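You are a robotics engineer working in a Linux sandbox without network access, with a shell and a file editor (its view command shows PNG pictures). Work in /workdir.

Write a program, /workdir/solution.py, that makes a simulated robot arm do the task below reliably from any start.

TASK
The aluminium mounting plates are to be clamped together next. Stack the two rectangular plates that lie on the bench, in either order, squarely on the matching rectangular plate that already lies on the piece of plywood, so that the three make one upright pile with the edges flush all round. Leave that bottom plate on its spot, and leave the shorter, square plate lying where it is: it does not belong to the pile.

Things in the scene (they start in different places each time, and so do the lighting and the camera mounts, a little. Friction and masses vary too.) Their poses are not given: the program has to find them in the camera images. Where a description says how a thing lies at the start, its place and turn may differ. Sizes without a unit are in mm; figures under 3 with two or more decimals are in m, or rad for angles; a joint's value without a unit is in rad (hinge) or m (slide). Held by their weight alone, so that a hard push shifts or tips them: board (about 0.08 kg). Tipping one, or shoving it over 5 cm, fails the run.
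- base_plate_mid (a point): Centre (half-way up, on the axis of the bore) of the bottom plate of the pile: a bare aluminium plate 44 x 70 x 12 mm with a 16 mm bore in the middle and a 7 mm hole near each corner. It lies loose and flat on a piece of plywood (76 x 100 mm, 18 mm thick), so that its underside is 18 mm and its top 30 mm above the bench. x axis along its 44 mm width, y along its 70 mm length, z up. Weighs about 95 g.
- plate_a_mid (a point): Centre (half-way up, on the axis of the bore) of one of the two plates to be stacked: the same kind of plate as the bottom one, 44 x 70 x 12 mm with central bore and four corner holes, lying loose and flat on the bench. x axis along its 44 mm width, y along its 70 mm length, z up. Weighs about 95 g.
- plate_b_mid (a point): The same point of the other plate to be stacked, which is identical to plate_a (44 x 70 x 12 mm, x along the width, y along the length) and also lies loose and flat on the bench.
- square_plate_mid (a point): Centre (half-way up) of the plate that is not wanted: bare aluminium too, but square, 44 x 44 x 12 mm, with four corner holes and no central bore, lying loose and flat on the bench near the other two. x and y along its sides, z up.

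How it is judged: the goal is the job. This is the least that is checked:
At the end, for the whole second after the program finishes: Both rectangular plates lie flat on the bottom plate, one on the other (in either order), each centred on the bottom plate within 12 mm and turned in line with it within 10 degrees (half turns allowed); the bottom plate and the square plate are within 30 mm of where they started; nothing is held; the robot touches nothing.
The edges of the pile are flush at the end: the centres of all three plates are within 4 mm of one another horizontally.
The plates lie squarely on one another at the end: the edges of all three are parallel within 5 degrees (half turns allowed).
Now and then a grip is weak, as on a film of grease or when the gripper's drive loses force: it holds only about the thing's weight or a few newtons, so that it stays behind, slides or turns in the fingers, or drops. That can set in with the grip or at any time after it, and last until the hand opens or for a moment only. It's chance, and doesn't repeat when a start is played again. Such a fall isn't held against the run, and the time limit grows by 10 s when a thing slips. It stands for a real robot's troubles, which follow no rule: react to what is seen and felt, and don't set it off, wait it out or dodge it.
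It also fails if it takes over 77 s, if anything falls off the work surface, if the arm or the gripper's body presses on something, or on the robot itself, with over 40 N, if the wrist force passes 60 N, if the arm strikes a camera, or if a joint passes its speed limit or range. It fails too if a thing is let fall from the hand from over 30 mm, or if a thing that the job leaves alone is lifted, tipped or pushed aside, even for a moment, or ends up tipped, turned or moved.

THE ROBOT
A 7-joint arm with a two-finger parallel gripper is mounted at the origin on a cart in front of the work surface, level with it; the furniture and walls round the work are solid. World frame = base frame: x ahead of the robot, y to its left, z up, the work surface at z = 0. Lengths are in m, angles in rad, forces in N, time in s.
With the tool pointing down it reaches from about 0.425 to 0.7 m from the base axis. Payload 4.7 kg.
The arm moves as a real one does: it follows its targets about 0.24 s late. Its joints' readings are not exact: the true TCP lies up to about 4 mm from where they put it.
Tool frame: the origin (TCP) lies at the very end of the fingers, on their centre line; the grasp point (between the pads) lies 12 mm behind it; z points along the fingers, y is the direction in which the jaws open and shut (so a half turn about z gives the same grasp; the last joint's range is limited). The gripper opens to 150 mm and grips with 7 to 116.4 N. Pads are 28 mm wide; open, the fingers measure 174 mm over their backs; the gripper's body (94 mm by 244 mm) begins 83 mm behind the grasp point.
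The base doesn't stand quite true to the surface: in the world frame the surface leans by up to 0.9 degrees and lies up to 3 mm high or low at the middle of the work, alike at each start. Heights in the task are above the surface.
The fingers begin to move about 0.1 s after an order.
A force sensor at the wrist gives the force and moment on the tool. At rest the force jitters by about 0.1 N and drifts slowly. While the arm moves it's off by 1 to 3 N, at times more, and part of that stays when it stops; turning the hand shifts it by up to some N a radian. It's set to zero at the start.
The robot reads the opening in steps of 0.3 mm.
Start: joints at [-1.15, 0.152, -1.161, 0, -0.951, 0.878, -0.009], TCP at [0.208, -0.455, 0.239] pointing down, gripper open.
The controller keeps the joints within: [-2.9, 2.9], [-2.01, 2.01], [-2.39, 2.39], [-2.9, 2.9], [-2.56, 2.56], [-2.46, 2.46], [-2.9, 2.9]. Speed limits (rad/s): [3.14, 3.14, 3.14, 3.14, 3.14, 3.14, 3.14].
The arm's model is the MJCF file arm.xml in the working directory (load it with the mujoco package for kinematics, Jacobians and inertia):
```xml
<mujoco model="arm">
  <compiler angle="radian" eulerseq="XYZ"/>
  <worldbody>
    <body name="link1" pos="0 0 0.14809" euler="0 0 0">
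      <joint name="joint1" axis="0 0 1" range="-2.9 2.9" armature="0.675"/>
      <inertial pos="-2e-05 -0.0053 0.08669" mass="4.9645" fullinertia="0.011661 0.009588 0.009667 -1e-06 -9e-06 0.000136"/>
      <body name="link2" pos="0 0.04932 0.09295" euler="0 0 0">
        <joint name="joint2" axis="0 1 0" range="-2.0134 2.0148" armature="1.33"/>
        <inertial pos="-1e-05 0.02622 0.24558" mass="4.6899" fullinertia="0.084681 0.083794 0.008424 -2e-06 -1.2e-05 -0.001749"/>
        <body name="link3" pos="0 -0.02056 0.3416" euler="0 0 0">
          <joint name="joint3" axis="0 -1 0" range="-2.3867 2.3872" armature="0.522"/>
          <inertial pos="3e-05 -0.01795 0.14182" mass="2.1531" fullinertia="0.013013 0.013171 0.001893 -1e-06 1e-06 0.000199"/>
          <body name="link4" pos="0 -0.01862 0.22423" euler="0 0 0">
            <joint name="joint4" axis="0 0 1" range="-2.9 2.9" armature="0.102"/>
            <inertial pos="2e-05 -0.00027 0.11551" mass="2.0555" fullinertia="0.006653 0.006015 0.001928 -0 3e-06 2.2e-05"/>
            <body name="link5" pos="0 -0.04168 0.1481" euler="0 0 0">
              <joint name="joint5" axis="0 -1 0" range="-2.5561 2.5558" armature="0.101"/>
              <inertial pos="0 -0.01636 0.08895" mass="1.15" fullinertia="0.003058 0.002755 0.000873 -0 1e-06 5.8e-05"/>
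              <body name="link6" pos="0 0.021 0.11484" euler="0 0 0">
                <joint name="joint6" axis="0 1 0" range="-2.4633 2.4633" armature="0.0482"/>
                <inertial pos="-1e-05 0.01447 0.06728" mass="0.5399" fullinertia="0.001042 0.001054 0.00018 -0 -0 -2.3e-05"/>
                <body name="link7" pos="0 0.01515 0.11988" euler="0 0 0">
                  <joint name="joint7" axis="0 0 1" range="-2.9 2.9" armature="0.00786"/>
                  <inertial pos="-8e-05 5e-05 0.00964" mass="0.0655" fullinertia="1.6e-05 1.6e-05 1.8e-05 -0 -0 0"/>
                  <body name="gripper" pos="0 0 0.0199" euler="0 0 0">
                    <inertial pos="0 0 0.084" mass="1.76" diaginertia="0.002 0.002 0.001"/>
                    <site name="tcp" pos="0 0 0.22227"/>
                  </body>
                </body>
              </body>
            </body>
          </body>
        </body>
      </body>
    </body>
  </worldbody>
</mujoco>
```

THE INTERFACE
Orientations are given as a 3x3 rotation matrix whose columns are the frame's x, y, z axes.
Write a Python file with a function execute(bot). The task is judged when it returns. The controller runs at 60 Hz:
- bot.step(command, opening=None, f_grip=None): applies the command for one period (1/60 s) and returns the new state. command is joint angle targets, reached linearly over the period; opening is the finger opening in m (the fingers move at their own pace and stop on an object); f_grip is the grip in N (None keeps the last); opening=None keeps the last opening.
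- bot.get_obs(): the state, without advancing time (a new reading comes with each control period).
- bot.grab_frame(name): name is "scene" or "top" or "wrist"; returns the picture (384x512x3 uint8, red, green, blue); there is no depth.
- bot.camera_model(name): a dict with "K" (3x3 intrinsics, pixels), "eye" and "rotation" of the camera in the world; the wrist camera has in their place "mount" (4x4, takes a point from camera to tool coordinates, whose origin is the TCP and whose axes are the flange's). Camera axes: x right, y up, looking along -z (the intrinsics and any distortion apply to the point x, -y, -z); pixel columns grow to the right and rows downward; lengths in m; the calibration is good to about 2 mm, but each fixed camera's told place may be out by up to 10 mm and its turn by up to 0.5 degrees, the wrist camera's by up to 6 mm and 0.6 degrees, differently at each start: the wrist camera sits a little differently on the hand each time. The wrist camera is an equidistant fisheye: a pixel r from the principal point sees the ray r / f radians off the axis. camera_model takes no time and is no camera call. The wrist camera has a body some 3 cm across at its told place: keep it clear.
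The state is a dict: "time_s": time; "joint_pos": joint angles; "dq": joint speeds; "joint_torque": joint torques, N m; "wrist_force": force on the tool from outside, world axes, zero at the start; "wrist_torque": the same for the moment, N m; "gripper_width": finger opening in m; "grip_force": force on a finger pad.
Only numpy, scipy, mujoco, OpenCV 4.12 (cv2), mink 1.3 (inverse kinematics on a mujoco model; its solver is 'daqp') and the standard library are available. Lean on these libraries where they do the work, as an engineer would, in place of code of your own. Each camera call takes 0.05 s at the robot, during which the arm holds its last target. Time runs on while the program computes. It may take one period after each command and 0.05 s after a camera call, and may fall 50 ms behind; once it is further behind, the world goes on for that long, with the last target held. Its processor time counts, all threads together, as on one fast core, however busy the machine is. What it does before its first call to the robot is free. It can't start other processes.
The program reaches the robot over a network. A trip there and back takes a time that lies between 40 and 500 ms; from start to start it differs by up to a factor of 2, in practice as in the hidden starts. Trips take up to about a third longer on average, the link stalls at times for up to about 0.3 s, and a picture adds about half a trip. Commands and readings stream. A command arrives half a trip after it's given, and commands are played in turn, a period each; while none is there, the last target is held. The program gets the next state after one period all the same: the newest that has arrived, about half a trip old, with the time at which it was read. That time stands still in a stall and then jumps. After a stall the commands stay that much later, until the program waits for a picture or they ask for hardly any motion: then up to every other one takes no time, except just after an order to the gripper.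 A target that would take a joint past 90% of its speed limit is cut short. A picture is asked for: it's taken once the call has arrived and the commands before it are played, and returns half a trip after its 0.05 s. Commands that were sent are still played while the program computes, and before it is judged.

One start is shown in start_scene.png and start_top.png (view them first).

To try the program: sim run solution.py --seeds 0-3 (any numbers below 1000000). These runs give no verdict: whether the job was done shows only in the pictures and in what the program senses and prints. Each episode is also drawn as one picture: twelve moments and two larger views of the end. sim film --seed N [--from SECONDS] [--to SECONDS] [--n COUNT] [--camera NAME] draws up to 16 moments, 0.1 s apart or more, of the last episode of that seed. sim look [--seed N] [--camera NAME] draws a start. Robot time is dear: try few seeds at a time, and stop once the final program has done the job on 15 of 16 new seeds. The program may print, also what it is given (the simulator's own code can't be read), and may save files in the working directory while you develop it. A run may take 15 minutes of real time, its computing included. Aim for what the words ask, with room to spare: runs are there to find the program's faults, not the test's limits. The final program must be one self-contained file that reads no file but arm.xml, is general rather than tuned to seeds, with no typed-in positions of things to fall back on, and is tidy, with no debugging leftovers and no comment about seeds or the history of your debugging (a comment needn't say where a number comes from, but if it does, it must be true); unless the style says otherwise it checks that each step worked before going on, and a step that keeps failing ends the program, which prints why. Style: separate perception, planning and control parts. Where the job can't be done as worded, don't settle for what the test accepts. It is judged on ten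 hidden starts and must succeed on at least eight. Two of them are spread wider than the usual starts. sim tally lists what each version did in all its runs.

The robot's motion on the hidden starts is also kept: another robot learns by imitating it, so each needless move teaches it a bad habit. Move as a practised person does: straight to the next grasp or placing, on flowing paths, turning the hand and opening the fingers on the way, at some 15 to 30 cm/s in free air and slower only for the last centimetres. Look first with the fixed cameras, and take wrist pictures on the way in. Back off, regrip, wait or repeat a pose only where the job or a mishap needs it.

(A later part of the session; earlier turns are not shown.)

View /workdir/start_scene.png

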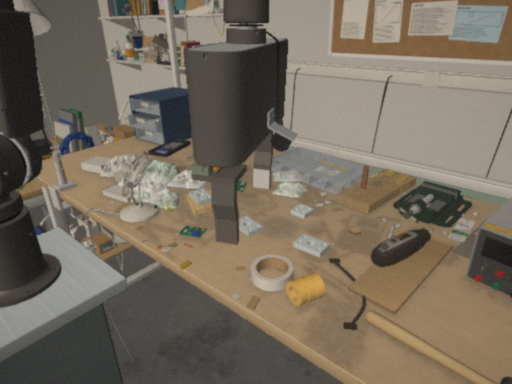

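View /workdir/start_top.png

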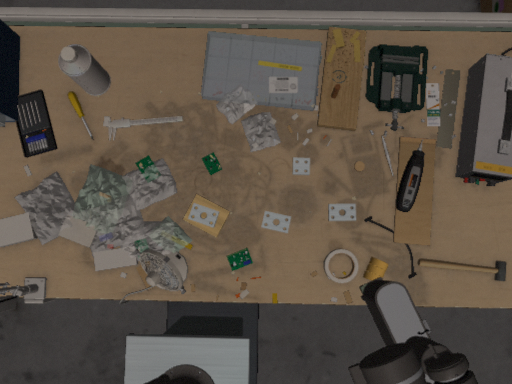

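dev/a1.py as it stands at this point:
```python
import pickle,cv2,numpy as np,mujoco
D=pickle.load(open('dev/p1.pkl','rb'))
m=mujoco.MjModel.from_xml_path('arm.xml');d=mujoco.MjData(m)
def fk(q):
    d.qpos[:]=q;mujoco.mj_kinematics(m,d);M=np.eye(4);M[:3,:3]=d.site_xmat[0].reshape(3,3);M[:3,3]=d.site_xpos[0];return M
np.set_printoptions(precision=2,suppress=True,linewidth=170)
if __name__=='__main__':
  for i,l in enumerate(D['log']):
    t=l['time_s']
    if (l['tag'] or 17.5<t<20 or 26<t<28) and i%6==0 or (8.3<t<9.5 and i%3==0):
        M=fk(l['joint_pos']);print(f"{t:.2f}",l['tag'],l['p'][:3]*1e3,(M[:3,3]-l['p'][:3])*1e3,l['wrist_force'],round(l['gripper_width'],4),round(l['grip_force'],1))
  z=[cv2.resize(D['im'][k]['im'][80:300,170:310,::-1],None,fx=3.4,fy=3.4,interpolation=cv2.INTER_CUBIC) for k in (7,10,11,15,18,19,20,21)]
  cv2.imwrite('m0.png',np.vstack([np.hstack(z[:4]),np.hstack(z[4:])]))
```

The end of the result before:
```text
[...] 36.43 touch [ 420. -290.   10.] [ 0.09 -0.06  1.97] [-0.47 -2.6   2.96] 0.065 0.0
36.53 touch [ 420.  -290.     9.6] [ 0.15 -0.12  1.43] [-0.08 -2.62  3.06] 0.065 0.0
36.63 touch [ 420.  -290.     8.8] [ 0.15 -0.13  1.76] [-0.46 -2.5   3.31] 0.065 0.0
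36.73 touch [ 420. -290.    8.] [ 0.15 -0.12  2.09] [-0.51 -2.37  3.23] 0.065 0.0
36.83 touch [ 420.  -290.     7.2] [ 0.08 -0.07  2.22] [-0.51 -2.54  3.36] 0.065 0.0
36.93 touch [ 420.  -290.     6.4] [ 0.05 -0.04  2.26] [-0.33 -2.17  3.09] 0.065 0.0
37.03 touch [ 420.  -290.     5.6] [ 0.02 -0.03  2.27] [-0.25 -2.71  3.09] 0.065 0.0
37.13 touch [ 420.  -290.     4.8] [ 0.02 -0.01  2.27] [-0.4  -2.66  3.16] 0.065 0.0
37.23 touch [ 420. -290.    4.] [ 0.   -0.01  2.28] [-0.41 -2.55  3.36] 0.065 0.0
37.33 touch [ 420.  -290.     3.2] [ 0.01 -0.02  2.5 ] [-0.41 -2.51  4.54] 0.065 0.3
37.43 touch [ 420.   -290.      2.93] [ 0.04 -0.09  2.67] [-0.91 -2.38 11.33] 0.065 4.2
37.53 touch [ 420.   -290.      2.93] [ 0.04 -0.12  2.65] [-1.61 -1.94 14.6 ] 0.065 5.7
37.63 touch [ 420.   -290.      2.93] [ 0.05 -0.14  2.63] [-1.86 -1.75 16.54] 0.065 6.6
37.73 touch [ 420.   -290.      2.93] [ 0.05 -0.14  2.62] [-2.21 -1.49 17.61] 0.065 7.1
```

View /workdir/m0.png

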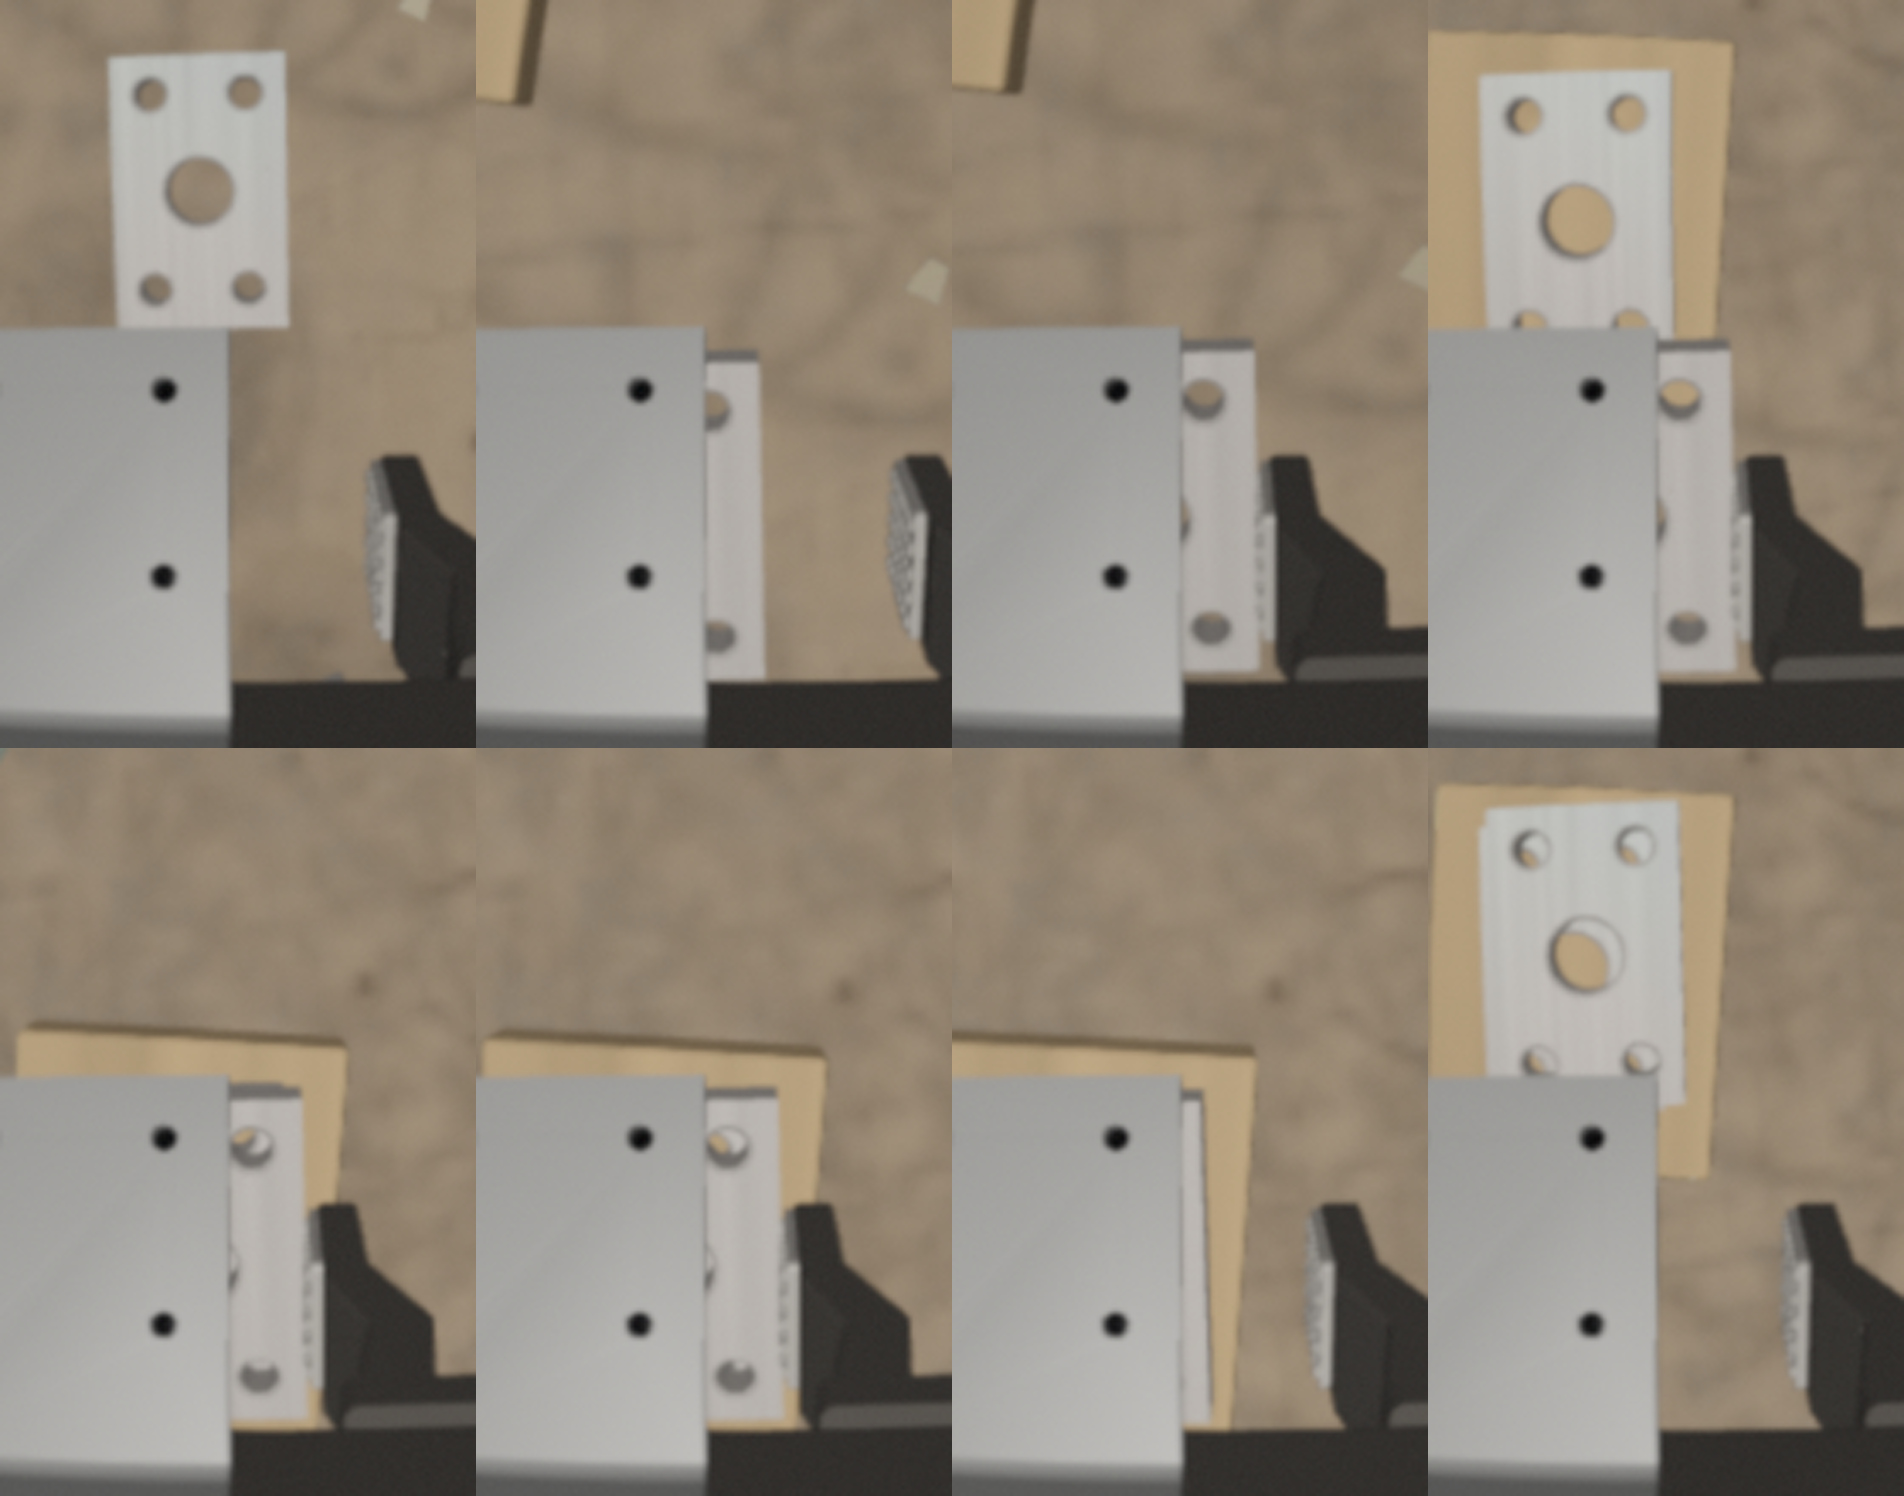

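```bash
cd /workdir; python -c "import matplotlib; print(matplotlib.__version__)"; cat > dev/a2.py <<'E'
from a1 import *
from scipy.optimize import least_squares
from scipy.signal import lfilter
L=D['log'];t=np.array([l['time_s'] for l in L]);q=np.array([l['joint_pos'] for l in L]);c=np.array([l['cmd'] for l in L])
dt=np.diff(t);print(np.unique(np.round(dt*120),return_counts=True))
g=np.arange(0,40,.002)
ok=np.array([l['tag']=='' for l in L])&((t<17)|(t>20))&((t<26)|(t>28))
def model(p,j):
    x=np.interp(g,t+p[0],c[:,j])-c[0,j]
    for tau in p[1:]:
        a=np.exp(-.002/abs(tau));x=lfilter([1-a],[1,-a],x)
    return np.interp(t,g,x)+c[0,j]
Q=[]
for j in range(7):
    r=least_squares(lambda p:(model(p,j)-q[:,j])[ok],[.08,.13,.03],loss='soft_l1',f_scale=.001);print(j,r.x*1e3,r.fun.std()*1e3)
p=[.11,.135,.03]
r=least_squares(lambda p:np.concatenate([(model(p,j)-q[:,j])[ok] for j in (0,1,2)]),p,loss='soft_l1',f_scale=.001);p=r.x;print(p*1e3)
Q=np.array([model(p,j) for j in range(7)]).T
E=np.array([fk(a)[:3,3]-fk(b)[:3,3] for a,b in zip(q,Q)])*1e3
im=np.full((1500,1900,3),255,np.uint8)
def pl(y,row,sc,col):
    cv2.line(im,(0,row),(1900,row),(200,200,200));cv2.polylines(im,[np.c_[t*48,row-y*sc].astype(np.int32)],False,col,1,cv2.LINE_AA)
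for j in range(7):
    pl((q-Q)[:,j],80+j*150,8000,(0,0,0));pl(np.gradient(Q[:,j])*60,80+j*150,100,(0,160,255))
for k,col in enumerate([(0,0,255),(0,160,0),(255,0,0)]):pl(E[:,k],1150+k*130,12,col)
for s in range(40):cv2.putText(im,str(s),(s*48,1495),0,.4,(0,0,0))
cv2.imwrite('m0.png',im)
E
python dev/a2.py
```

View /workdir/m0.png

```text
(array([ 0.,  2., 18., 19., 20., 22., 45., 50.]), array([  12, 2064,    8,    8,    1,    1,    1,    1]))
0 [196.    88.13   1.09] 3.683606071702858
1 [127.41 136.33  29.72] 3.4392172270384647
2 [168.   139.05   2.32] 4.7776558717447335
3 [2541.7     0.25    0.25] 1.5792139584979576
4 [160.   137.14  -9.04] 1.300654650594856
5 [140.   174.18   0.76] 4.459376670816585
6 [104.8   91.04  91.04] 3.388528577812352
[163.99 129.2    0.56]
Traceback (most recent call last):
  File "<string>", line 1, in <module>
    import matplotlib; print(matplotlib.__version__)
    ^^^^^^^^^^^^^^^^^
ModuleNotFoundError: No module named 'matplotlib'
```

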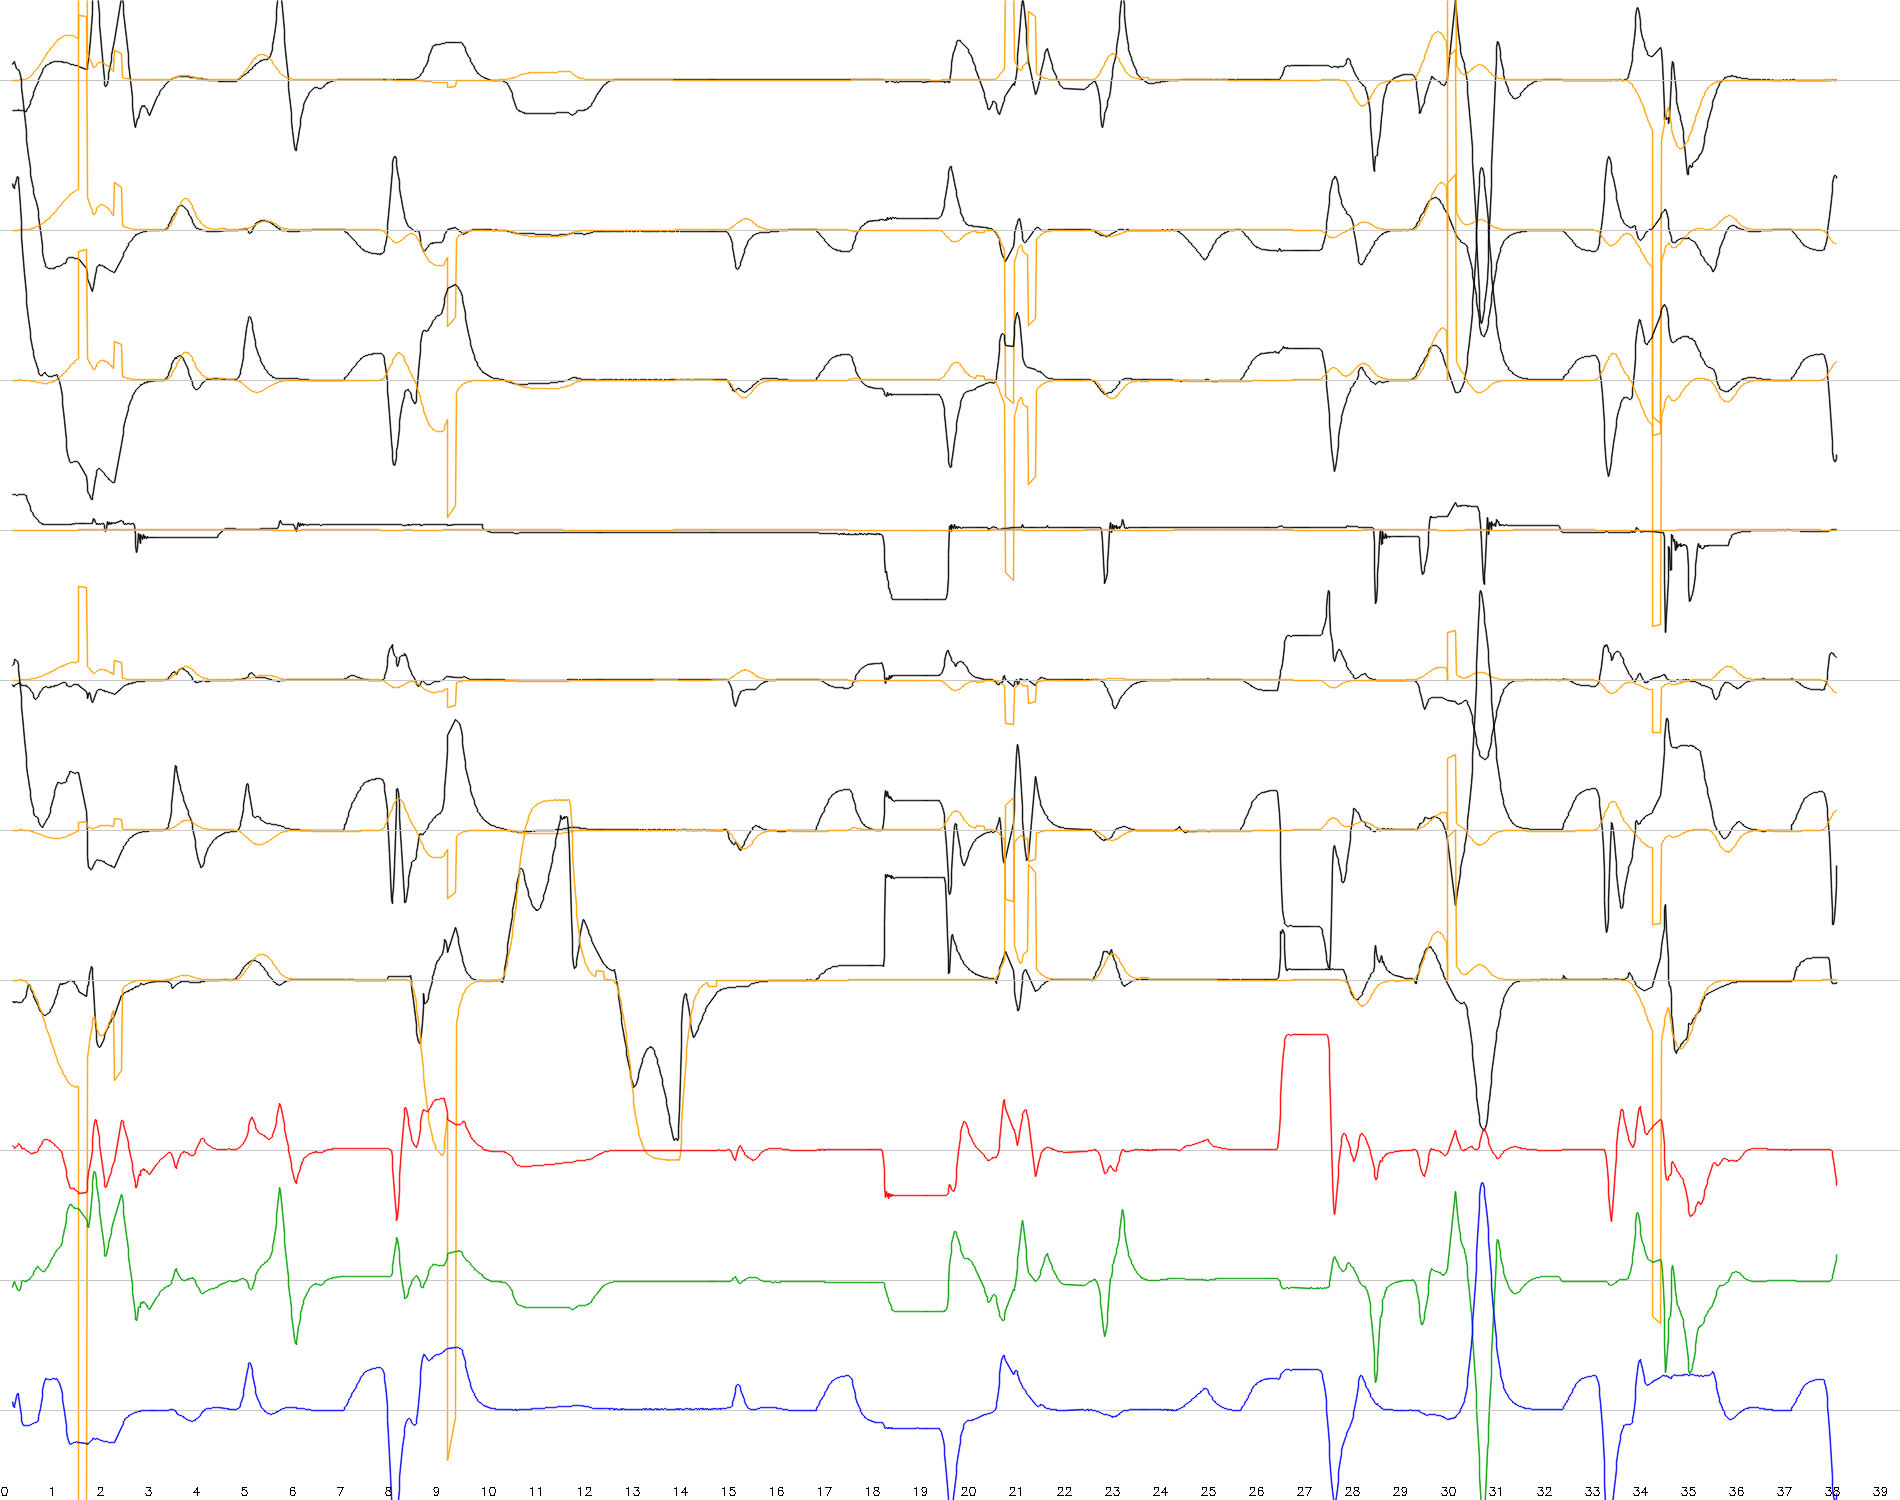

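```bash
cd /workdir; cat > dev/per.py <<'E'
import cv2, numpy as np
from dataclasses import dataclass
from scipy.spatial.transform import Rotation
cv2.setNumThreads(1)
LENGTH,WIDTH,THICK=.070,.044,.012
def frame(position=(0,0,0), rotvec=(0,0,0)):
    pose=np.eye(4); pose[:3,:3]=cv2.Rodrigues(np.array(rotvec,float))[0]; pose[:3,3]=position; return pose
def apply(pose,p): return p@pose[:3,:3].T+pose[:3,3]
def heading(p): return np.arctan2(p[1,0],p[0,0])
class Shape:
    def __init__(self,length,width,holes=()):
        self.half=np.array([length,width])/2
        pts,nrm=[],[]
        for axis in (0,1):
            reach=self.half[1-axis]-.002
            for t in np.linspace(-reach,reach,int(reach/.001)):
                for side in(-1,1):
                    n=np.eye(3)[axis]*side
                    pts.append(n*self.half[axis]+np.eye(3)[1-axis]*t);nrm.append(n)
        for x,y,r in holes:
            for a in np.linspace(0,2*np.pi,round(r*3400),endpoint=False):
                n=np.array([np.cos(a),np.sin(a),0]);pts.append([x,y,0]+r*n);nrm.append(-n)
        self.points,self.normals=np.array(pts),np.array(nrm)
    def template(self,yaw,res):
        c=int(np.hypot(*self.half)/res)+2
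        R=frame(rotvec=(0,0,yaw))
        p=apply(R,self.points)[:,:2]/res+c; n=apply(R,self.normals)[:,:2]
        T=np.zeros((2*c+1,2*c+1,2),np.float32); i=np.floor(p).astype(int); f=p-i
        for a in(0,1):
            for b in(0,1):
                np.add.at(T,(i[:,0]+a,i[:,1]+b),-n*(abs(1-a-f[:,0])*abs(1-b-f[:,1]))[:,None]/len(p))
        return T
PLATE=Shape(LENGTH,WIDTH,[(0,0,.008)]+[(a*.025,b*.012,.0035) for a in(-1,1) for b in(-1,1)])
SQUARE=Shape(WIDTH,WIDTH,[(a*.012,b*.012,.0035) for a in(-1,1) for b in(-1,1)])
BOARD=Shape(.1,.076)
class View:
    def __init__(self,image,K,pose,fisheye=False,clear=None):
        self.image=image.astype(np.float32);self.K,self.pose,self.fisheye=K,pose,fisheye
        self.clear=np.ones(image.shape[:2],np.float32) if clear is None else clear
        self.metal=np.ascontiguousarray(self.image[...,2])
    def project(self,p):
        c=(p-self.pose[:3,3])@self.pose[:3,:3]*(1,-1,-1)
        r=np.hypot(c[...,0],c[...,1])+1e-12
        s=np.arctan2(r,c[...,2])/r if self.fisheye else 1/c[...,2]
        return c[...,:2]*s[...,None]*np.diag(self.K)[:2]+self.K[:2,2]
def sample(im,uv): return cv2.remap(im,uv.astype(np.float32),None,cv2.INTER_LINEAR)
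def match(view,chan,shape,centre,reach,yaws,res,soft=.04):
    c=int(np.hypot(*shape.half)/res)+2
    ax=[centre[k]+res*np.arange(-int(reach[k]/res)-c,int(reach[k]/res)+c+1) for k in(0,1)]
    G=np.stack(np.broadcast_arrays(ax[0][:,None],ax[1][None],centre[2]),-1)
    uv=view.project(G); im=cv2.GaussianBlur(sample(chan,uv),(0,0),.6)
    g=np.stack(np.gradient(im),-1)
    g*=((sample(view.clear,uv)>.99)/np.sqrt((g**2).sum(-1)+soft**2))[...,None]
    S=np.array([cv2.matchTemplate(g,shape.template(y,res),cv2.TM_CCORR) for y in yaws])
    return S.max(0),np.asarray(yaws)[S.argmax(0)],G[c:-c,c:-c]
def peaks(score,yaw,G,n,apart=.03):
    score=score.copy();out=[]
    for _ in range(n):
        i=np.unravel_index(score.argmax(),score.shape);out.append((score[i],frame(G[i],(0,0,yaw[i]))))
        score[np.linalg.norm(G-G[i],axis=-1)<apart]=-1
    return out
def fit(view,shape,guess,sigma,radii=(4,3,2,2,2),dbg=None):
    x=np.zeros(7); W=np.diag(1/np.r_[sigma,.5]**2)
    for R in radii:
        pose=guess@frame(x[:3],x[3:6])
        P=apply(pose,shape.points);uv=view.project(P)
        dP=np.stack([view.project(P+1e-5*pose[:3,k])-uv for k in range(3)],-1)/1e-5
        t=np.einsum('nij,nj->ni',dP,np.cross([0,0,1],shape.normals)); n=np.c_[t[:,1],-t[:,0]]
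        n*=(np.sign(np.einsum('ni,nij,nj->n',n,dP,shape.normals))/np.linalg.norm(n,axis=1))[:,None]
        s=np.arange(-R-1,R+1.1,.5); line=uv[:,None]+s[:,None]*n[:,None]
        v=sample(view.metal,line); ok=sample(view.clear,line)>.99
        g=(v[:,:-2]-v[:,2:])/(v[:,:-2]+1)*(ok[:,:-2]&ok[:,2:]); s=s[1:-1]
        k=np.argmax(g[:,1:-1]*np.exp(-.3*(s[1:-1]/R)**2),1)+1; i=np.arange(len(k))
        g=(v[:,:-2]-v[:,2:])*(ok[:,:-2]&ok[:,2:])
        a,b,c=g[i,k-1],g[i,k],g[i,k+1]
        r=s[k]+.5*np.clip(.5*(a-c)/np.minimum(a-2*b+c,-1e-6),-1,1)-x[6]
        seen=ok[:,len(s)//2-2:len(s)//2+5].all(1)
        good=seen&(b>.035*v[i,k])
        Jt=np.einsum('ni,nij->nj',n,dP); J=np.c_[Jt,np.cross(shape.points,Jt),np.ones(len(r))]
        d=np.zeros(7)
        for sc in(R/2,R/4,R/5):
            w=good/(1+((r-J@d)/sc)**2)**2/.4**2
            H=J.T@(J*w[:,None])+W; d=np.linalg.solve(H,J.T@(w*r)-W@x)
        x+=d
    r=r-J@d; inl=good&(abs(r)<.8)
    if dbg is not None: dbg.append((uv+n*(r+x[6])[:,None],uv,inl,seen))
    return guess@frame(x[:3],x[3:6]),np.sqrt(np.diag(np.linalg.inv(H))),inl.sum(),seen.sum(),x[6],r[inl].std()
E
cat > dev/t2.py <<'E'
import pickle,time
from per import *
np.set_printoptions(precision=2,suppress=True,linewidth=170)
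C=pickle.load(open('dev/p0.pkl','rb'))['cams']['top'];P=np.eye(4);P[:3,:3]=C['rotation'];P[:3,3]=C['eye']
for s in range(120):
    v=View(cv2.imread(f'looks/top_{s}.png')[...,::-1],C['K'],P);t=time.time()
    I=v.image+8; ch=np.log(I[...,2])*1.5-.5*np.log(I[...,0])
    a=peaks(*match(v,ch,PLATE,(.55,-.14,.012),(.2,.36),np.radians(np.arange(0,180,6)),.0025),5)
    b=peaks(*match(v,ch,SQUARE,(.55,-.14,.012),(.2,.36),np.radians(np.arange(0,90,7.5)),.0025),6)
    b=[x for x in b if min(np.linalg.norm(x[1][:2,3]-y[1][:2,3]) for y in a[:3])>.04]
    w=(I[...,0]-I[...,2])/I.sum(-1).mean()*3
    bs=[peaks(*match(v,w,BOARD,p[:3,3],(.015,.015),heading(p)+np.radians(np.arange(-20,21,4)),.0025,.02),1)[0][0] for _,p in a[:3]]
    print(s,np.array([x[0] for x in a]),np.array([x[0] for x in b[:2]]),np.array(bs),np.array([x[1][:2,3] for x in a[:3]]).ravel(),round(time.time()-t,2))
E
python dev/t2.py
```

```text
0 [0.95 0.95 0.95 0.43 0.43] [0.93] [0.97 0.05 0.03] [ 0.48 -0.08  0.53 -0.23  0.54 -0.41] 0.33
1 [0.96 0.95 0.93 0.4  0.39] [0.94 0.38] [0.06 0.08 0.97] [ 0.52 -0.42  0.45 -0.27  0.45 -0.04] 0.32
2 [0.96 0.94 0.93 0.49 0.45] [0.91 0.45] [0.96 0.1  0.16] [ 0.5  -0.05  0.51 -0.39  0.63 -0.26] 0.33
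3 [0.96 0.94 0.93 0.44 0.41] [0.95 0.38] [0.11 0.95 0.09] [ 0.49 -0.4   0.48 -0.07  0.47 -0.24] 0.32
4 [0.96 0.95 0.92 0.4  0.4 ] [0.94 0.38] [0.05 0.95 0.09] [ 0.57 -0.31  0.46  0.07  0.48 -0.1 ] 0.31
5 [0.94 0.94 0.94 0.46 0.41] [0.93 0.41] [0.13 0.91 0.08] [ 0.53 -0.11  0.5   0.07  0.61 -0.31] 0.3
6 [0.93 0.93 0.92 0.4  0.4 ] [0.92 0.38] [0.19 0.95 0.02] [ 0.6  -0.22  0.52  0.05  0.49 -0.29] 0.3
7 [0.93 0.92 0.91 0.43 0.42] [0.94 0.41] [0.02 0.97 0.12] [ 0.51 -0.19  0.58 -0.07  0.6  -0.33] 0.3
8 [0.96 0.94 0.92 0.42 0.41] [0.95] [0.16 0.89 0.11] [ 0.46 -0.33  0.52 -0.09  0.41 -0.18] 0.3
9 [0.95 0.9  0.62 0.44 0.4 ] [0.93 0.41] [0.92 0.12 0.16] [ 0.59 -0.09  0.55 -0.29  0.69 -0.21] 0.3
10 [0.96 0.95 0.95 0.42 0.38] [0.93] [0.15 0.12 0.93] [ 0.48 -0.36  0.46 -0.18  0.55 -0.04] 0.31
11 [0.95 0.94 0.92 0.47 0.41] [0.92 0.49] [0.1  0.15 0.94] [ 0.54 -0.4   0.54 -0.31  0.43 -0.05] 0.31
12 [0.95 0.92 0.91 0.52 0.44] [0.94 0.39] [0.13 0.11 0.94] [ 0.56 -0.22  0.53 -0.36  0.57  0.01] 0.31
13 [0.96 0.94 0.91 0.44 0.4 ] [0.94 0.36] [ 0.93 -0.03  0.18] [ 0.51 -0.14  0.54 -0.43  0.64 -0.23] 0.3
14 [0.95 0.95 0.93 0.42 0.41] [0.95] [0.02 0.93 0.1 ] [ 0.54 -0.34  0.56 -0.    0.55 -0.15] 0.3
15 [0.95 0.95 0.89 0.43 0.43] [0.93 0.4 ] [ 0.94 -0.02  0.04] [ 0.61 -0.02  0.51 -0.42  0.54 -0.32] 0.31
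16 [0.96 0.95 0.43 0.4  0.4 ] [0.93 0.39] [0.92 0.12 0.02] [ 0.6  -0.15  0.43 -0.17  0.37  0.21] 0.3
17 [0.94 0.94 0.93 0.4  0.39] [0.93] [0.1  0.06 0.9 ] [ 0.46 -0.28  0.48 -0.16  0.48 -0.02] 0.28
18 [0.95 0.95 0.93 0.43 0.42] [0.94 0.4 ] [0.2  0.03 0.94] [ 0.47 -0.22  0.58 -0.43  0.48  0.04] 0.29
19 [0.95 0.92 0.92 0.45 0.41] [0.94 0.38] [0.08 0.93 0.01] [ 0.56 -0.38  0.5  -0.01  0.44 -0.11] 0.29
20 [0.93 0.92 0.91 0.45 0.43] [0.92 0.44] [ 0.88 -0.01  0.05] [ 0.61 -0.05  0.59 -0.36  0.54 -0.19] 0.29
21 [0.94 0.91 0.91 0.43 0.39] [0.92 0.4 ] [0.94 0.16 0.17] [ 0.54 -0.07  0.56 -0.34  0.6  -0.24] 0.29
22 [0.95 0.95 0.93 0.42 0.41] [0.93 0.4 ] [0.15 0.04 0.94] [ 0.42 -0.22  0.46 -0.41  0.49 -0.06] 0.28
23 [0.95 0.95 0.93 0.44 0.42] [0.93 0.43] [0.22 0.96 0.14] [ 0.61 -0.2   0.65  0.01  0.52 -0.3 ] 0.29
24 [0.94 0.93 0.92 0.44 0.4 ] [0.93 0.42] [0.04 0.16 0.96] [ 0.58 -0.19  0.55 -0.32  0.44 -0.13] 0.29
25 [0.94 0.91 0.9  0.44 0.42] [0.92 0.41] [0.9  0.04 0.17] [ 0.49 -0.06  0.49 -0.37  0.45 -0.21] 0.29
26 [0.93 0.93 0.91 0.43 0.42] [0.91 0.4 ] [0.04 0.95 0.14] [ 0.47 -0.4   0.5  -0.03  0.48 -0.18] 0.29
27 [0.95 0.92 0.92 0.38 0.38] [0.94 0.4 ] [0.06 0.08 0.94] [ 0.59 -0.2   0.53 -0.33  0.56 -0.01] 0.29
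28 [0.96 0.94 0.94 0.38 0.38] [0.93] [0.12 0.14 0.95] [ 0.59 -0.16  0.42 -0.27  0.62  0.11] 0.29
29 [0.96 0.95 0.95 0.45 0.4 ] [0.92] [0.11 0.1  0.96] [ 0.47 -0.36  0.38 -0.23  0.57 -0.16] 0.29
30 [0.95 0.95 0.89 0.44 0.4 ] [0.94] [0.18 0.96 0.06] [ 0.54 -0.32  0.48 -0.08  0.59 -0.42] 0.29
31 [0.95 0.92 0.92 0.41 0.4 ] [0.95 0.4 ] [0.95 0.14 0.06] [ 0.44 -0.08  0.62 -0.24  0.45 -0.27] 0.29
32 [0.95 0.95 0.95 0.43 0.41] [0.94 0.39] [0.94 0.15 0.09] [ 0.45 -0.03  0.4  -0.2   0.58 -0.4 ] 0.3
33 [0.95 0.93 0.91 0.4  0.39] [0.93 0.4 ] [ 0.12  0.95 -0.02] [ 0.51 -0.38  0.49 -0.01  0.5  -0.29] 0.29
34 [0.95 0.94 0.91 0.43 0.42] [0.7] [0.94 0.05 0.06] [ 0.57 -0.14  0.62 -0.3   0.48 -0.18] 0.29
35 [0.95 0.94 0.92 0.43 0.42] [0.92 0.4 ] [0.11 0.92 0.13] [ 0.57 -0.38  0.49 -0.1   0.4  -0.29] 0.29
36 [0.96 0.94 0.91 0.41 0.39] [0.92 0.4 ] [0.92 0.14 0.13] [ 0.52 -0.02  0.57 -0.31  0.45 -0.36] 0.27
37 [0.96 0.94 0.92 0.44 0.44] [0.93 0.4 ] [0.95 0.07 0.09] [ 0.58 -0.11  0.48 -0.33  0.49 -0.21] 0.29
38 [0.94 0.93 0.92 0.43 0.43] [0.9  0.41] [0.11 0.94 0.13] [ 0.62 -0.27  0.5  -0.07  0.44 -0.23] 0.29
39 [0.95 0.95 0.93 0.46 0.44] [0.94 0.41] [0.03 0.93 0.09] [ 0.49 -0.3   0.6  -0.17  0.65 -0.33] 0.3
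40 [0.94 0.93 0.92 0.43 0.42] [0.93] [0.95 0.13 0.11] [ 0.53 -0.05  0.46 -0.4   0.62 -0.31] 0.31
41 [0.95 0.95 0.94 0.42 0.4 ] [0.94] [ 0.97 -0.01  0.19] [ 0.53 -0.03  0.47 -0.41  0.6  -0.27] 0.31
42 [0.94 0.94 0.92 0.41 0.41] [0.92 0.4 ] [0.05 0.14 0.96] [ 0.53 -0.25  0.45 -0.33  0.47  0.04] 0.3
43 [0.95 0.95 0.95 0.45 0.42] [0.93] [0.15 0.92 0.07] [ 0.53 -0.31  0.55 -0.17  0.47 -0.4 ] 0.3
44 [0.96 0.92 0.91 0.44 0.43] [0.91 0.41] [0.19 0.13 0.97] [ 0.57 -0.14  0.45 -0.32  0.49 -0.01] 0.31
45 [0.95 0.95 0.94 0.45 0.42] [0.93 0.48] [0.97 0.1  0.07] [ 0.5  -0.04  0.48 -0.38  0.62 -0.26] 0.32
46 [0.95 0.94 0.9  0.42 0.41] [0.93] [0.93 0.1  0.11] [ 0.6   0.02  0.52 -0.33  0.66 -0.32] 0.31
47 [0.95 0.93 0.88 0.44 0.41] [0.91] [0.89 0.16 0.09] [ 0.63  0.08  0.52 -0.18  0.65 -0.32] 0.3
48 [0.96 0.95 0.93 0.41 0.41] [0.93 0.39] [0.14 0.11 0.85] [ 0.42 -0.31  0.56 -0.33  0.58 -0.06] 0.3
49 [0.93 0.93 0.93 0.46 0.43] [0.93 0.38] [0.07 0.95 0.1 ] [ 0.45 -0.24  0.5  -0.06  0.61 -0.27] 0.32
50 [0.95 0.95 0.94 0.43 0.41] [0.91 0.45] [0.18 0.95 0.17] [ 0.55 -0.21  0.5   0.05  0.43 -0.2 ] 0.3
51 [0.95 0.94 0.92 0.49 0.47] [0.9  0.39] [0.94 0.17 0.01] [ 0.68 -0.08  0.5  -0.11  0.54 -0.24] 0.3
52 [0.96 0.95 0.94 0.46 0.42] [0.94 0.43] [0.96 0.14 0.11] [ 0.47 -0.05  0.41 -0.21  0.47 -0.33] 0.29
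53 [0.96 0.96 0.92 0.43 0.43] [0.92 0.42] [0.88 0.19 0.13] [ 0.6   0.    0.57 -0.38  0.54 -0.18] 0.31
54 [0.93 0.93 0.91 0.39 0.39] [0.92 0.38] [0.91 0.06 0.13] [ 0.51  0.03  0.46 -0.25  0.46 -0.38] 0.28
55 [0.95 0.91 0.68 0.41 0.41] [0.95 0.38] [0.13 0.95 0.16] [ 0.49 -0.3   0.53 -0.05  0.69 -0.18] 0.29
56 [0.94 0.93 0.93 0.42 0.41] [0.92 0.39] [0.01 0.94 0.16] [ 0.48 -0.22  0.58 -0.06  0.55 -0.42] 0.3
57 [0.95 0.95 0.93 0.43 0.42] [0.94] [0.08 0.94 0.12] [ 0.45 -0.42  0.51 -0.07  0.62 -0.26] 0.29
58 [0.96 0.96 0.89 0.41 0.38] [0.94] [0.95 0.1  0.06] [ 0.51 -0.01  0.5  -0.35  0.65 -0.25] 0.29
59 [0.95 0.94 0.92 0.42 0.42] [0.9  0.41] [0.96 0.07 0.13] [ 0.55  0.04  0.52 -0.3   0.48 -0.43] 0.3
60 [0.95 0.92 0.92 0.44 0.42] [0.95 0.41] [0.93 0.04 0.11] [ 0.49 -0.06  0.66 -0.29  0.38 -0.25] 0.29
61 [0.94 0.94 0.85 0.44 0.44] [0.92 0.39] [0.08 0.92 0.07] [ 0.56 -0.28  0.46 -0.03  0.64 -0.18] 0.3
62 [0.95 0.95 0.91 0.47 0.43] [0.91] [0.07 0.89 0.11] [ 0.55 -0.15  0.55  0.05  0.61 -0.26] 0.3
63 [0.95 0.95 0.95 0.43 0.42] [0.9  0.42] [0.92 0.09 0.09] [ 0.46 -0.15  0.5  -0.39  0.41 -0.29] 0.29
64 [0.95 0.92 0.92 0.42 0.41] [0.93 0.43] [0.07 0.97 0.09] [ 0.5  -0.21  0.59 -0.02  0.37 -0.25] 0.29
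65 [0.96 0.95 0.92 0.41 0.4 ] [0.92] [0.97 0.13 0.06] [ 0.6  -0.01  0.46 -0.43  0.55 -0.3 ] 0.31
66 [0.95 0.94 0.91 0.43 0.43] [0.93 0.4 ] [0.92 0.12 0.04] [ 0.53 -0.12  0.45 -0.18  0.55 -0.43] 0.31
67 [0.96 0.94 0.92 0.44 0.43] [0.94 0.44] [0.89 0.07 0.06] [ 0.54  0.03  0.36 -0.24  0.51 -0.38] 0.3
68 [0.95 0.94 0.92 0.41 0.39] [0.92] [0.09 0.97 0.1 ] [ 0.51 -0.16  0.53 -0.01  0.52 -0.34] 0.31
69 [0.94 0.92 0.9  0.44 0.4 ] [0.92 0.39] [0.95 0.15 0.07] [ 0.51 -0.03  0.43 -0.2   0.63 -0.24] 0.31
70 [0.95 0.91 0.91 0.45 0.4 ] [0.94 0.45] [0.08 0.17 0.95] [ 0.36 -0.21  0.63 -0.23  0.53 -0.06] 0.31
71 [0.94 0.92 0.92 0.41 0.39] [0.93] [0.1  0.94 0.15] [ 0.45 -0.27  0.62  0.02  0.56 -0.36] 0.3
72 [0.95 0.93 0.9  0.4  0.39] [0.93] [0.08 0.95 0.16] [ 0.57 -0.29  0.63  0.02  0.66 -0.2 ] 0.29
73 [0.95 0.94 0.94 0.46 0.41] [0.89 0.41] [0.88 0.12 0.09] [ 0.55  0.07  0.56 -0.11  0.45 -0.29] 0.28
74 [0.92 0.92 0.9  0.41 0.4 ] [0.93 0.42] [0.15 0.14 0.92] [ 0.61 -0.14  0.55 -0.33  0.54  0.06] 0.29
75 [0.95 0.92 0.91 0.41 0.4 ] [0.92 0.38] [-0.02  0.12  0.95] [ 0.49 -0.23  0.55 -0.29  0.52  0.02] 0.3
76 [0.96 0.95 0.95 0.47 0.42] [0.95 0.45] [-0.04  0.    0.79] [ 0.53 -0.26  0.45 -0.12  0.55  0.08] 0.28
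77 [0.95 0.94 0.93 0.41 0.41] [0.92] [0.86 0.11 0.05] [ 0.58  0.07  0.46 -0.3   0.57 -0.2 ] 0.28
78 [0.95 0.94 0.92 0.41 0.41] [0.93] [0.95 0.07 0.19] [ 0.49  0.06  0.46 -0.14  0.44 -0.31] 0.28
79 [0.94 0.93 0.92 0.43 0.4 ] [0.92] [0.96 0.24 0.08] [ 0.58  0.01  0.37 -0.25  0.44 -0.12] 0.28
80 [0.93 0.93 0.9  0.42 0.41] [0.93 0.4 ] [ 0.17 -0.    0.96] [ 0.61 -0.28  0.43 -0.43  0.45 -0.09] 0.28
81 [0.95 0.95 0.95 0.44 0.41] [0.92 0.39] [ 0.08  0.87 -0.02] [ 0.54 -0.15  0.58  0.04  0.52 -0.27] 0.29
82 [0.94 0.93 0.9  0.42 0.42] [0.91 0.4 ] [0.   0.06 0.97] [ 0.48 -0.38  0.52 -0.24  0.49 -0.  ] 0.29
83 [0.96 0.94 0.91 0.43 0.4 ] [0.95] [0.1  0.13 0.92] [ 0.65 -0.29  0.47 -0.23  0.51 -0.08] 0.29
84 [0.95 0.94 0.94 0.42 0.4 ] [0.95 0.39] [0.12 0.95 0.11] [ 0.43 -0.2   0.51 -0.02  0.6  -0.28] 0.29
85 [0.96 0.93 0.92 0.4  0.4 ] [0.92 0.37] [0.95 0.03 0.1 ] [ 0.56 -0.01  0.45 -0.1   0.57 -0.35] 0.3
86 [0.94 0.93 0.9  0.42 0.38] [0.94 0.38] [0.04 0.13 0.97] [ 0.5  -0.39  0.46 -0.23  0.53 -0.06] 0.3
87 [0.96 0.96 0.93 0.41 0.38] [0.95 0.4 ] [0.09 0.07 0.94] [ 0.52 -0.18  0.57 -0.37  0.59  0.06] 0.29
88 [0.94 0.94 0.93 0.39 0.39] [0.94] [0.94 0.25 0.09] [ 0.49 -0.16  0.62 -0.24  0.52 -0.33] 0.29
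89 [0.94 0.92 0.92 0.44 0.39] [0.91 0.38] [0.96 0.16 0.13] [ 0.51 -0.03  0.44 -0.22  0.63 -0.28] 0.3
90 [0.94 0.93 0.92 0.45 0.41] [0.88 0.37] [0.95 0.11 0.02] [ 0.49 -0.14  0.49 -0.39  0.56 -0.31] 0.29
91 [0.94 0.91 0.87 0.44 0.43] [0.93 0.39] [0.93 0.08 0.11] [ 0.6  -0.08  0.46 -0.14  0.71 -0.21] 0.29
92 [0.95 0.94 0.91 0.44 0.42] [0.91 0.39] [0.07 0.15 0.94] [ 0.58 -0.32  0.65 -0.22  0.54 -0.03] 0.3
93 [0.95 0.94 0.93 0.43 0.43] [0.87 0.39] [-0.    0.9   0.09] [ 0.53 -0.39  0.59 -0.18  0.46 -0.18] 0.31
94 [0.96 0.95 0.94 0.45 0.43] [0.92 0.4 ] [0.08 0.94 0.11] [ 0.57 -0.45  0.51 -0.1   0.63 -0.29] 0.3
95 [0.95 0.95 0.91 0.46 0.42] [0.91 0.39] [0.12 0.1  0.96] [ 0.62 -0.26  0.49 -0.4   0.52 -0.02] 0.3
96 [0.96 0.96 0.93 0.43 0.41] [0.91 0.4 ] [ 0.97  0.05 -0.05] [ 0.54 -0.03  0.48 -0.22  0.48 -0.4 ] 0.3
97 [0.94 0.94 0.94 0.42 0.42] [0.88 0.44] [0.09 0.95 0.09] [ 0.4  -0.25  0.47 -0.04  0.57 -0.37] 0.31
98 [0.94 0.92 0.92 0.39 0.38] [0.93 0.38] [0.09 0.94 0.16] [ 0.56 -0.19  0.53 -0.04  0.39 -0.3 ] 0.3
99 [0.93 0.92 0.91 0.4  0.4 ] [0.94 0.43] [0.95 0.08 0.07] [ 0.47 -0.09  0.52 -0.38  0.58 -0.19] 0.32
100 [0.94 0.94 0.93 0.4  0.39] [0.91 0.38] [0.11 0.94 0.16] [ 0.41 -0.18  0.54 -0.1   0.55 -0.31] 0.31
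101 [0.94 0.94 0.94 0.4  0.39] [0.92 0.4 ] [0.03 0.94 0.06] [ 0.46 -0.22  0.53 -0.04  0.46 -0.39] 0.31
102 [0.96 0.94 0.92 0.42 0.42] [0.92 0.4 ] [0.08 0.02 0.96] [ 0.49 -0.24  0.51 -0.43  0.49 -0.06] 0.31
103 [0.94 0.93 0.84 0.43 0.4 ] [0.94 0.42] [0.96 0.13 0.13] [ 0.52  0.    0.48 -0.41  0.63 -0.12] 0.31
104 [0.95 0.95 0.95 0.42 0.41] [0.89 0.39] [0.93 0.11 0.22] [ 0.6   0.02  0.46 -0.31  0.62 -0.18] 0.31
105 [0.93 0.91 0.89 0.45 0.42] [0.93 0.42] [0.95 0.11 0.15] [ 0.53 -0.04  0.62 -0.29  0.47 -0.24] 0.31
106 [0.95 0.93 0.91 0.45 0.42] [0.92] [0.09 0.27 0.92] [ 0.52 -0.27  0.61 -0.18  0.52  0.07] 0.29
107 [0.95 0.92 0.91 0.42 0.42] [0.89 0.4 ] [0.94 0.05 0.18] [ 0.42 -0.08  0.48 -0.34  0.5  -0.19] 0.3
108 [0.94 0.94 0.92 0.42 0.42] [0.94 0.4 ] [0.15 0.96 0.02] [ 0.46 -0.37  0.64 -0.02  0.56 -0.34] 0.3
109 [0.94 0.93 0.89 0.44 0.44] [0.93 0.39] [0.95 0.14 0.19] [ 0.42 -0.04  0.52 -0.34  0.65 -0.22] 0.3
110 [0.93 0.93 0.92 0.45 0.41] [0.89 0.46] [0.18 0.04 0.96] [ 0.42 -0.21  0.46 -0.38  0.53 -0.04] 0.31
111 [0.94 0.93 0.91 0.44 0.44] [0.94 0.46] [ 0.96 -0.02  0.07] [ 0.55 -0.01  0.53 -0.33  0.54 -0.13] 0.31
112 [0.95 0.92 0.89 0.43 0.42] [0.92 0.4 ] [0.95 0.05 0.12] [ 0.55 -0.08  0.46 -0.41  0.67 -0.26] 0.3
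113 [0.93 0.93 0.92 0.44 0.41] [0.93 0.39] [0.94 0.11 0.08] [ 0.49 -0.05  0.61 -0.31  0.47 -0.16] 0.29
114 [0.94 0.92 0.92 0.42 0.41] [0.93] [0.93 0.11 0.23] [ 0.49 -0.16  0.51 -0.41  0.59 -0.33] 0.3
115 [0.96 0.95 0.92 0.45 0.43] [0.95] [0.02 0.19 0.93] [ 0.48 -0.23  0.55 -0.36  0.47 -0.06] 0.32
116 [0.95 0.95 0.94 0.4  0.39] [0.88] [0.07 0.92 0.1 ] [ 0.54 -0.14  0.52  0.    0.52 -0.3 ] 0.31
117 [0.96 0.94 0.93 0.44 0.42] [0.91 0.41] [0.05 0.94 0.02] [ 0.5  -0.41  0.62 -0.02  0.55 -0.27] 0.29
118 [0.94 0.93 0.93 0.41 0.4 ] [0.93 0.37] [0.08 0.96 0.17] [ 0.55 -0.3   0.62 -0.01  0.47 -0.2 ] 0.28
119 [0.95 0.92 0.92 0.41 0.4 ] [0.91 0.4 ] [0.96 0.05 0.03] [ 0.65 -0.06  0.52 -0.15  0.46 -0.27] 0.28
```

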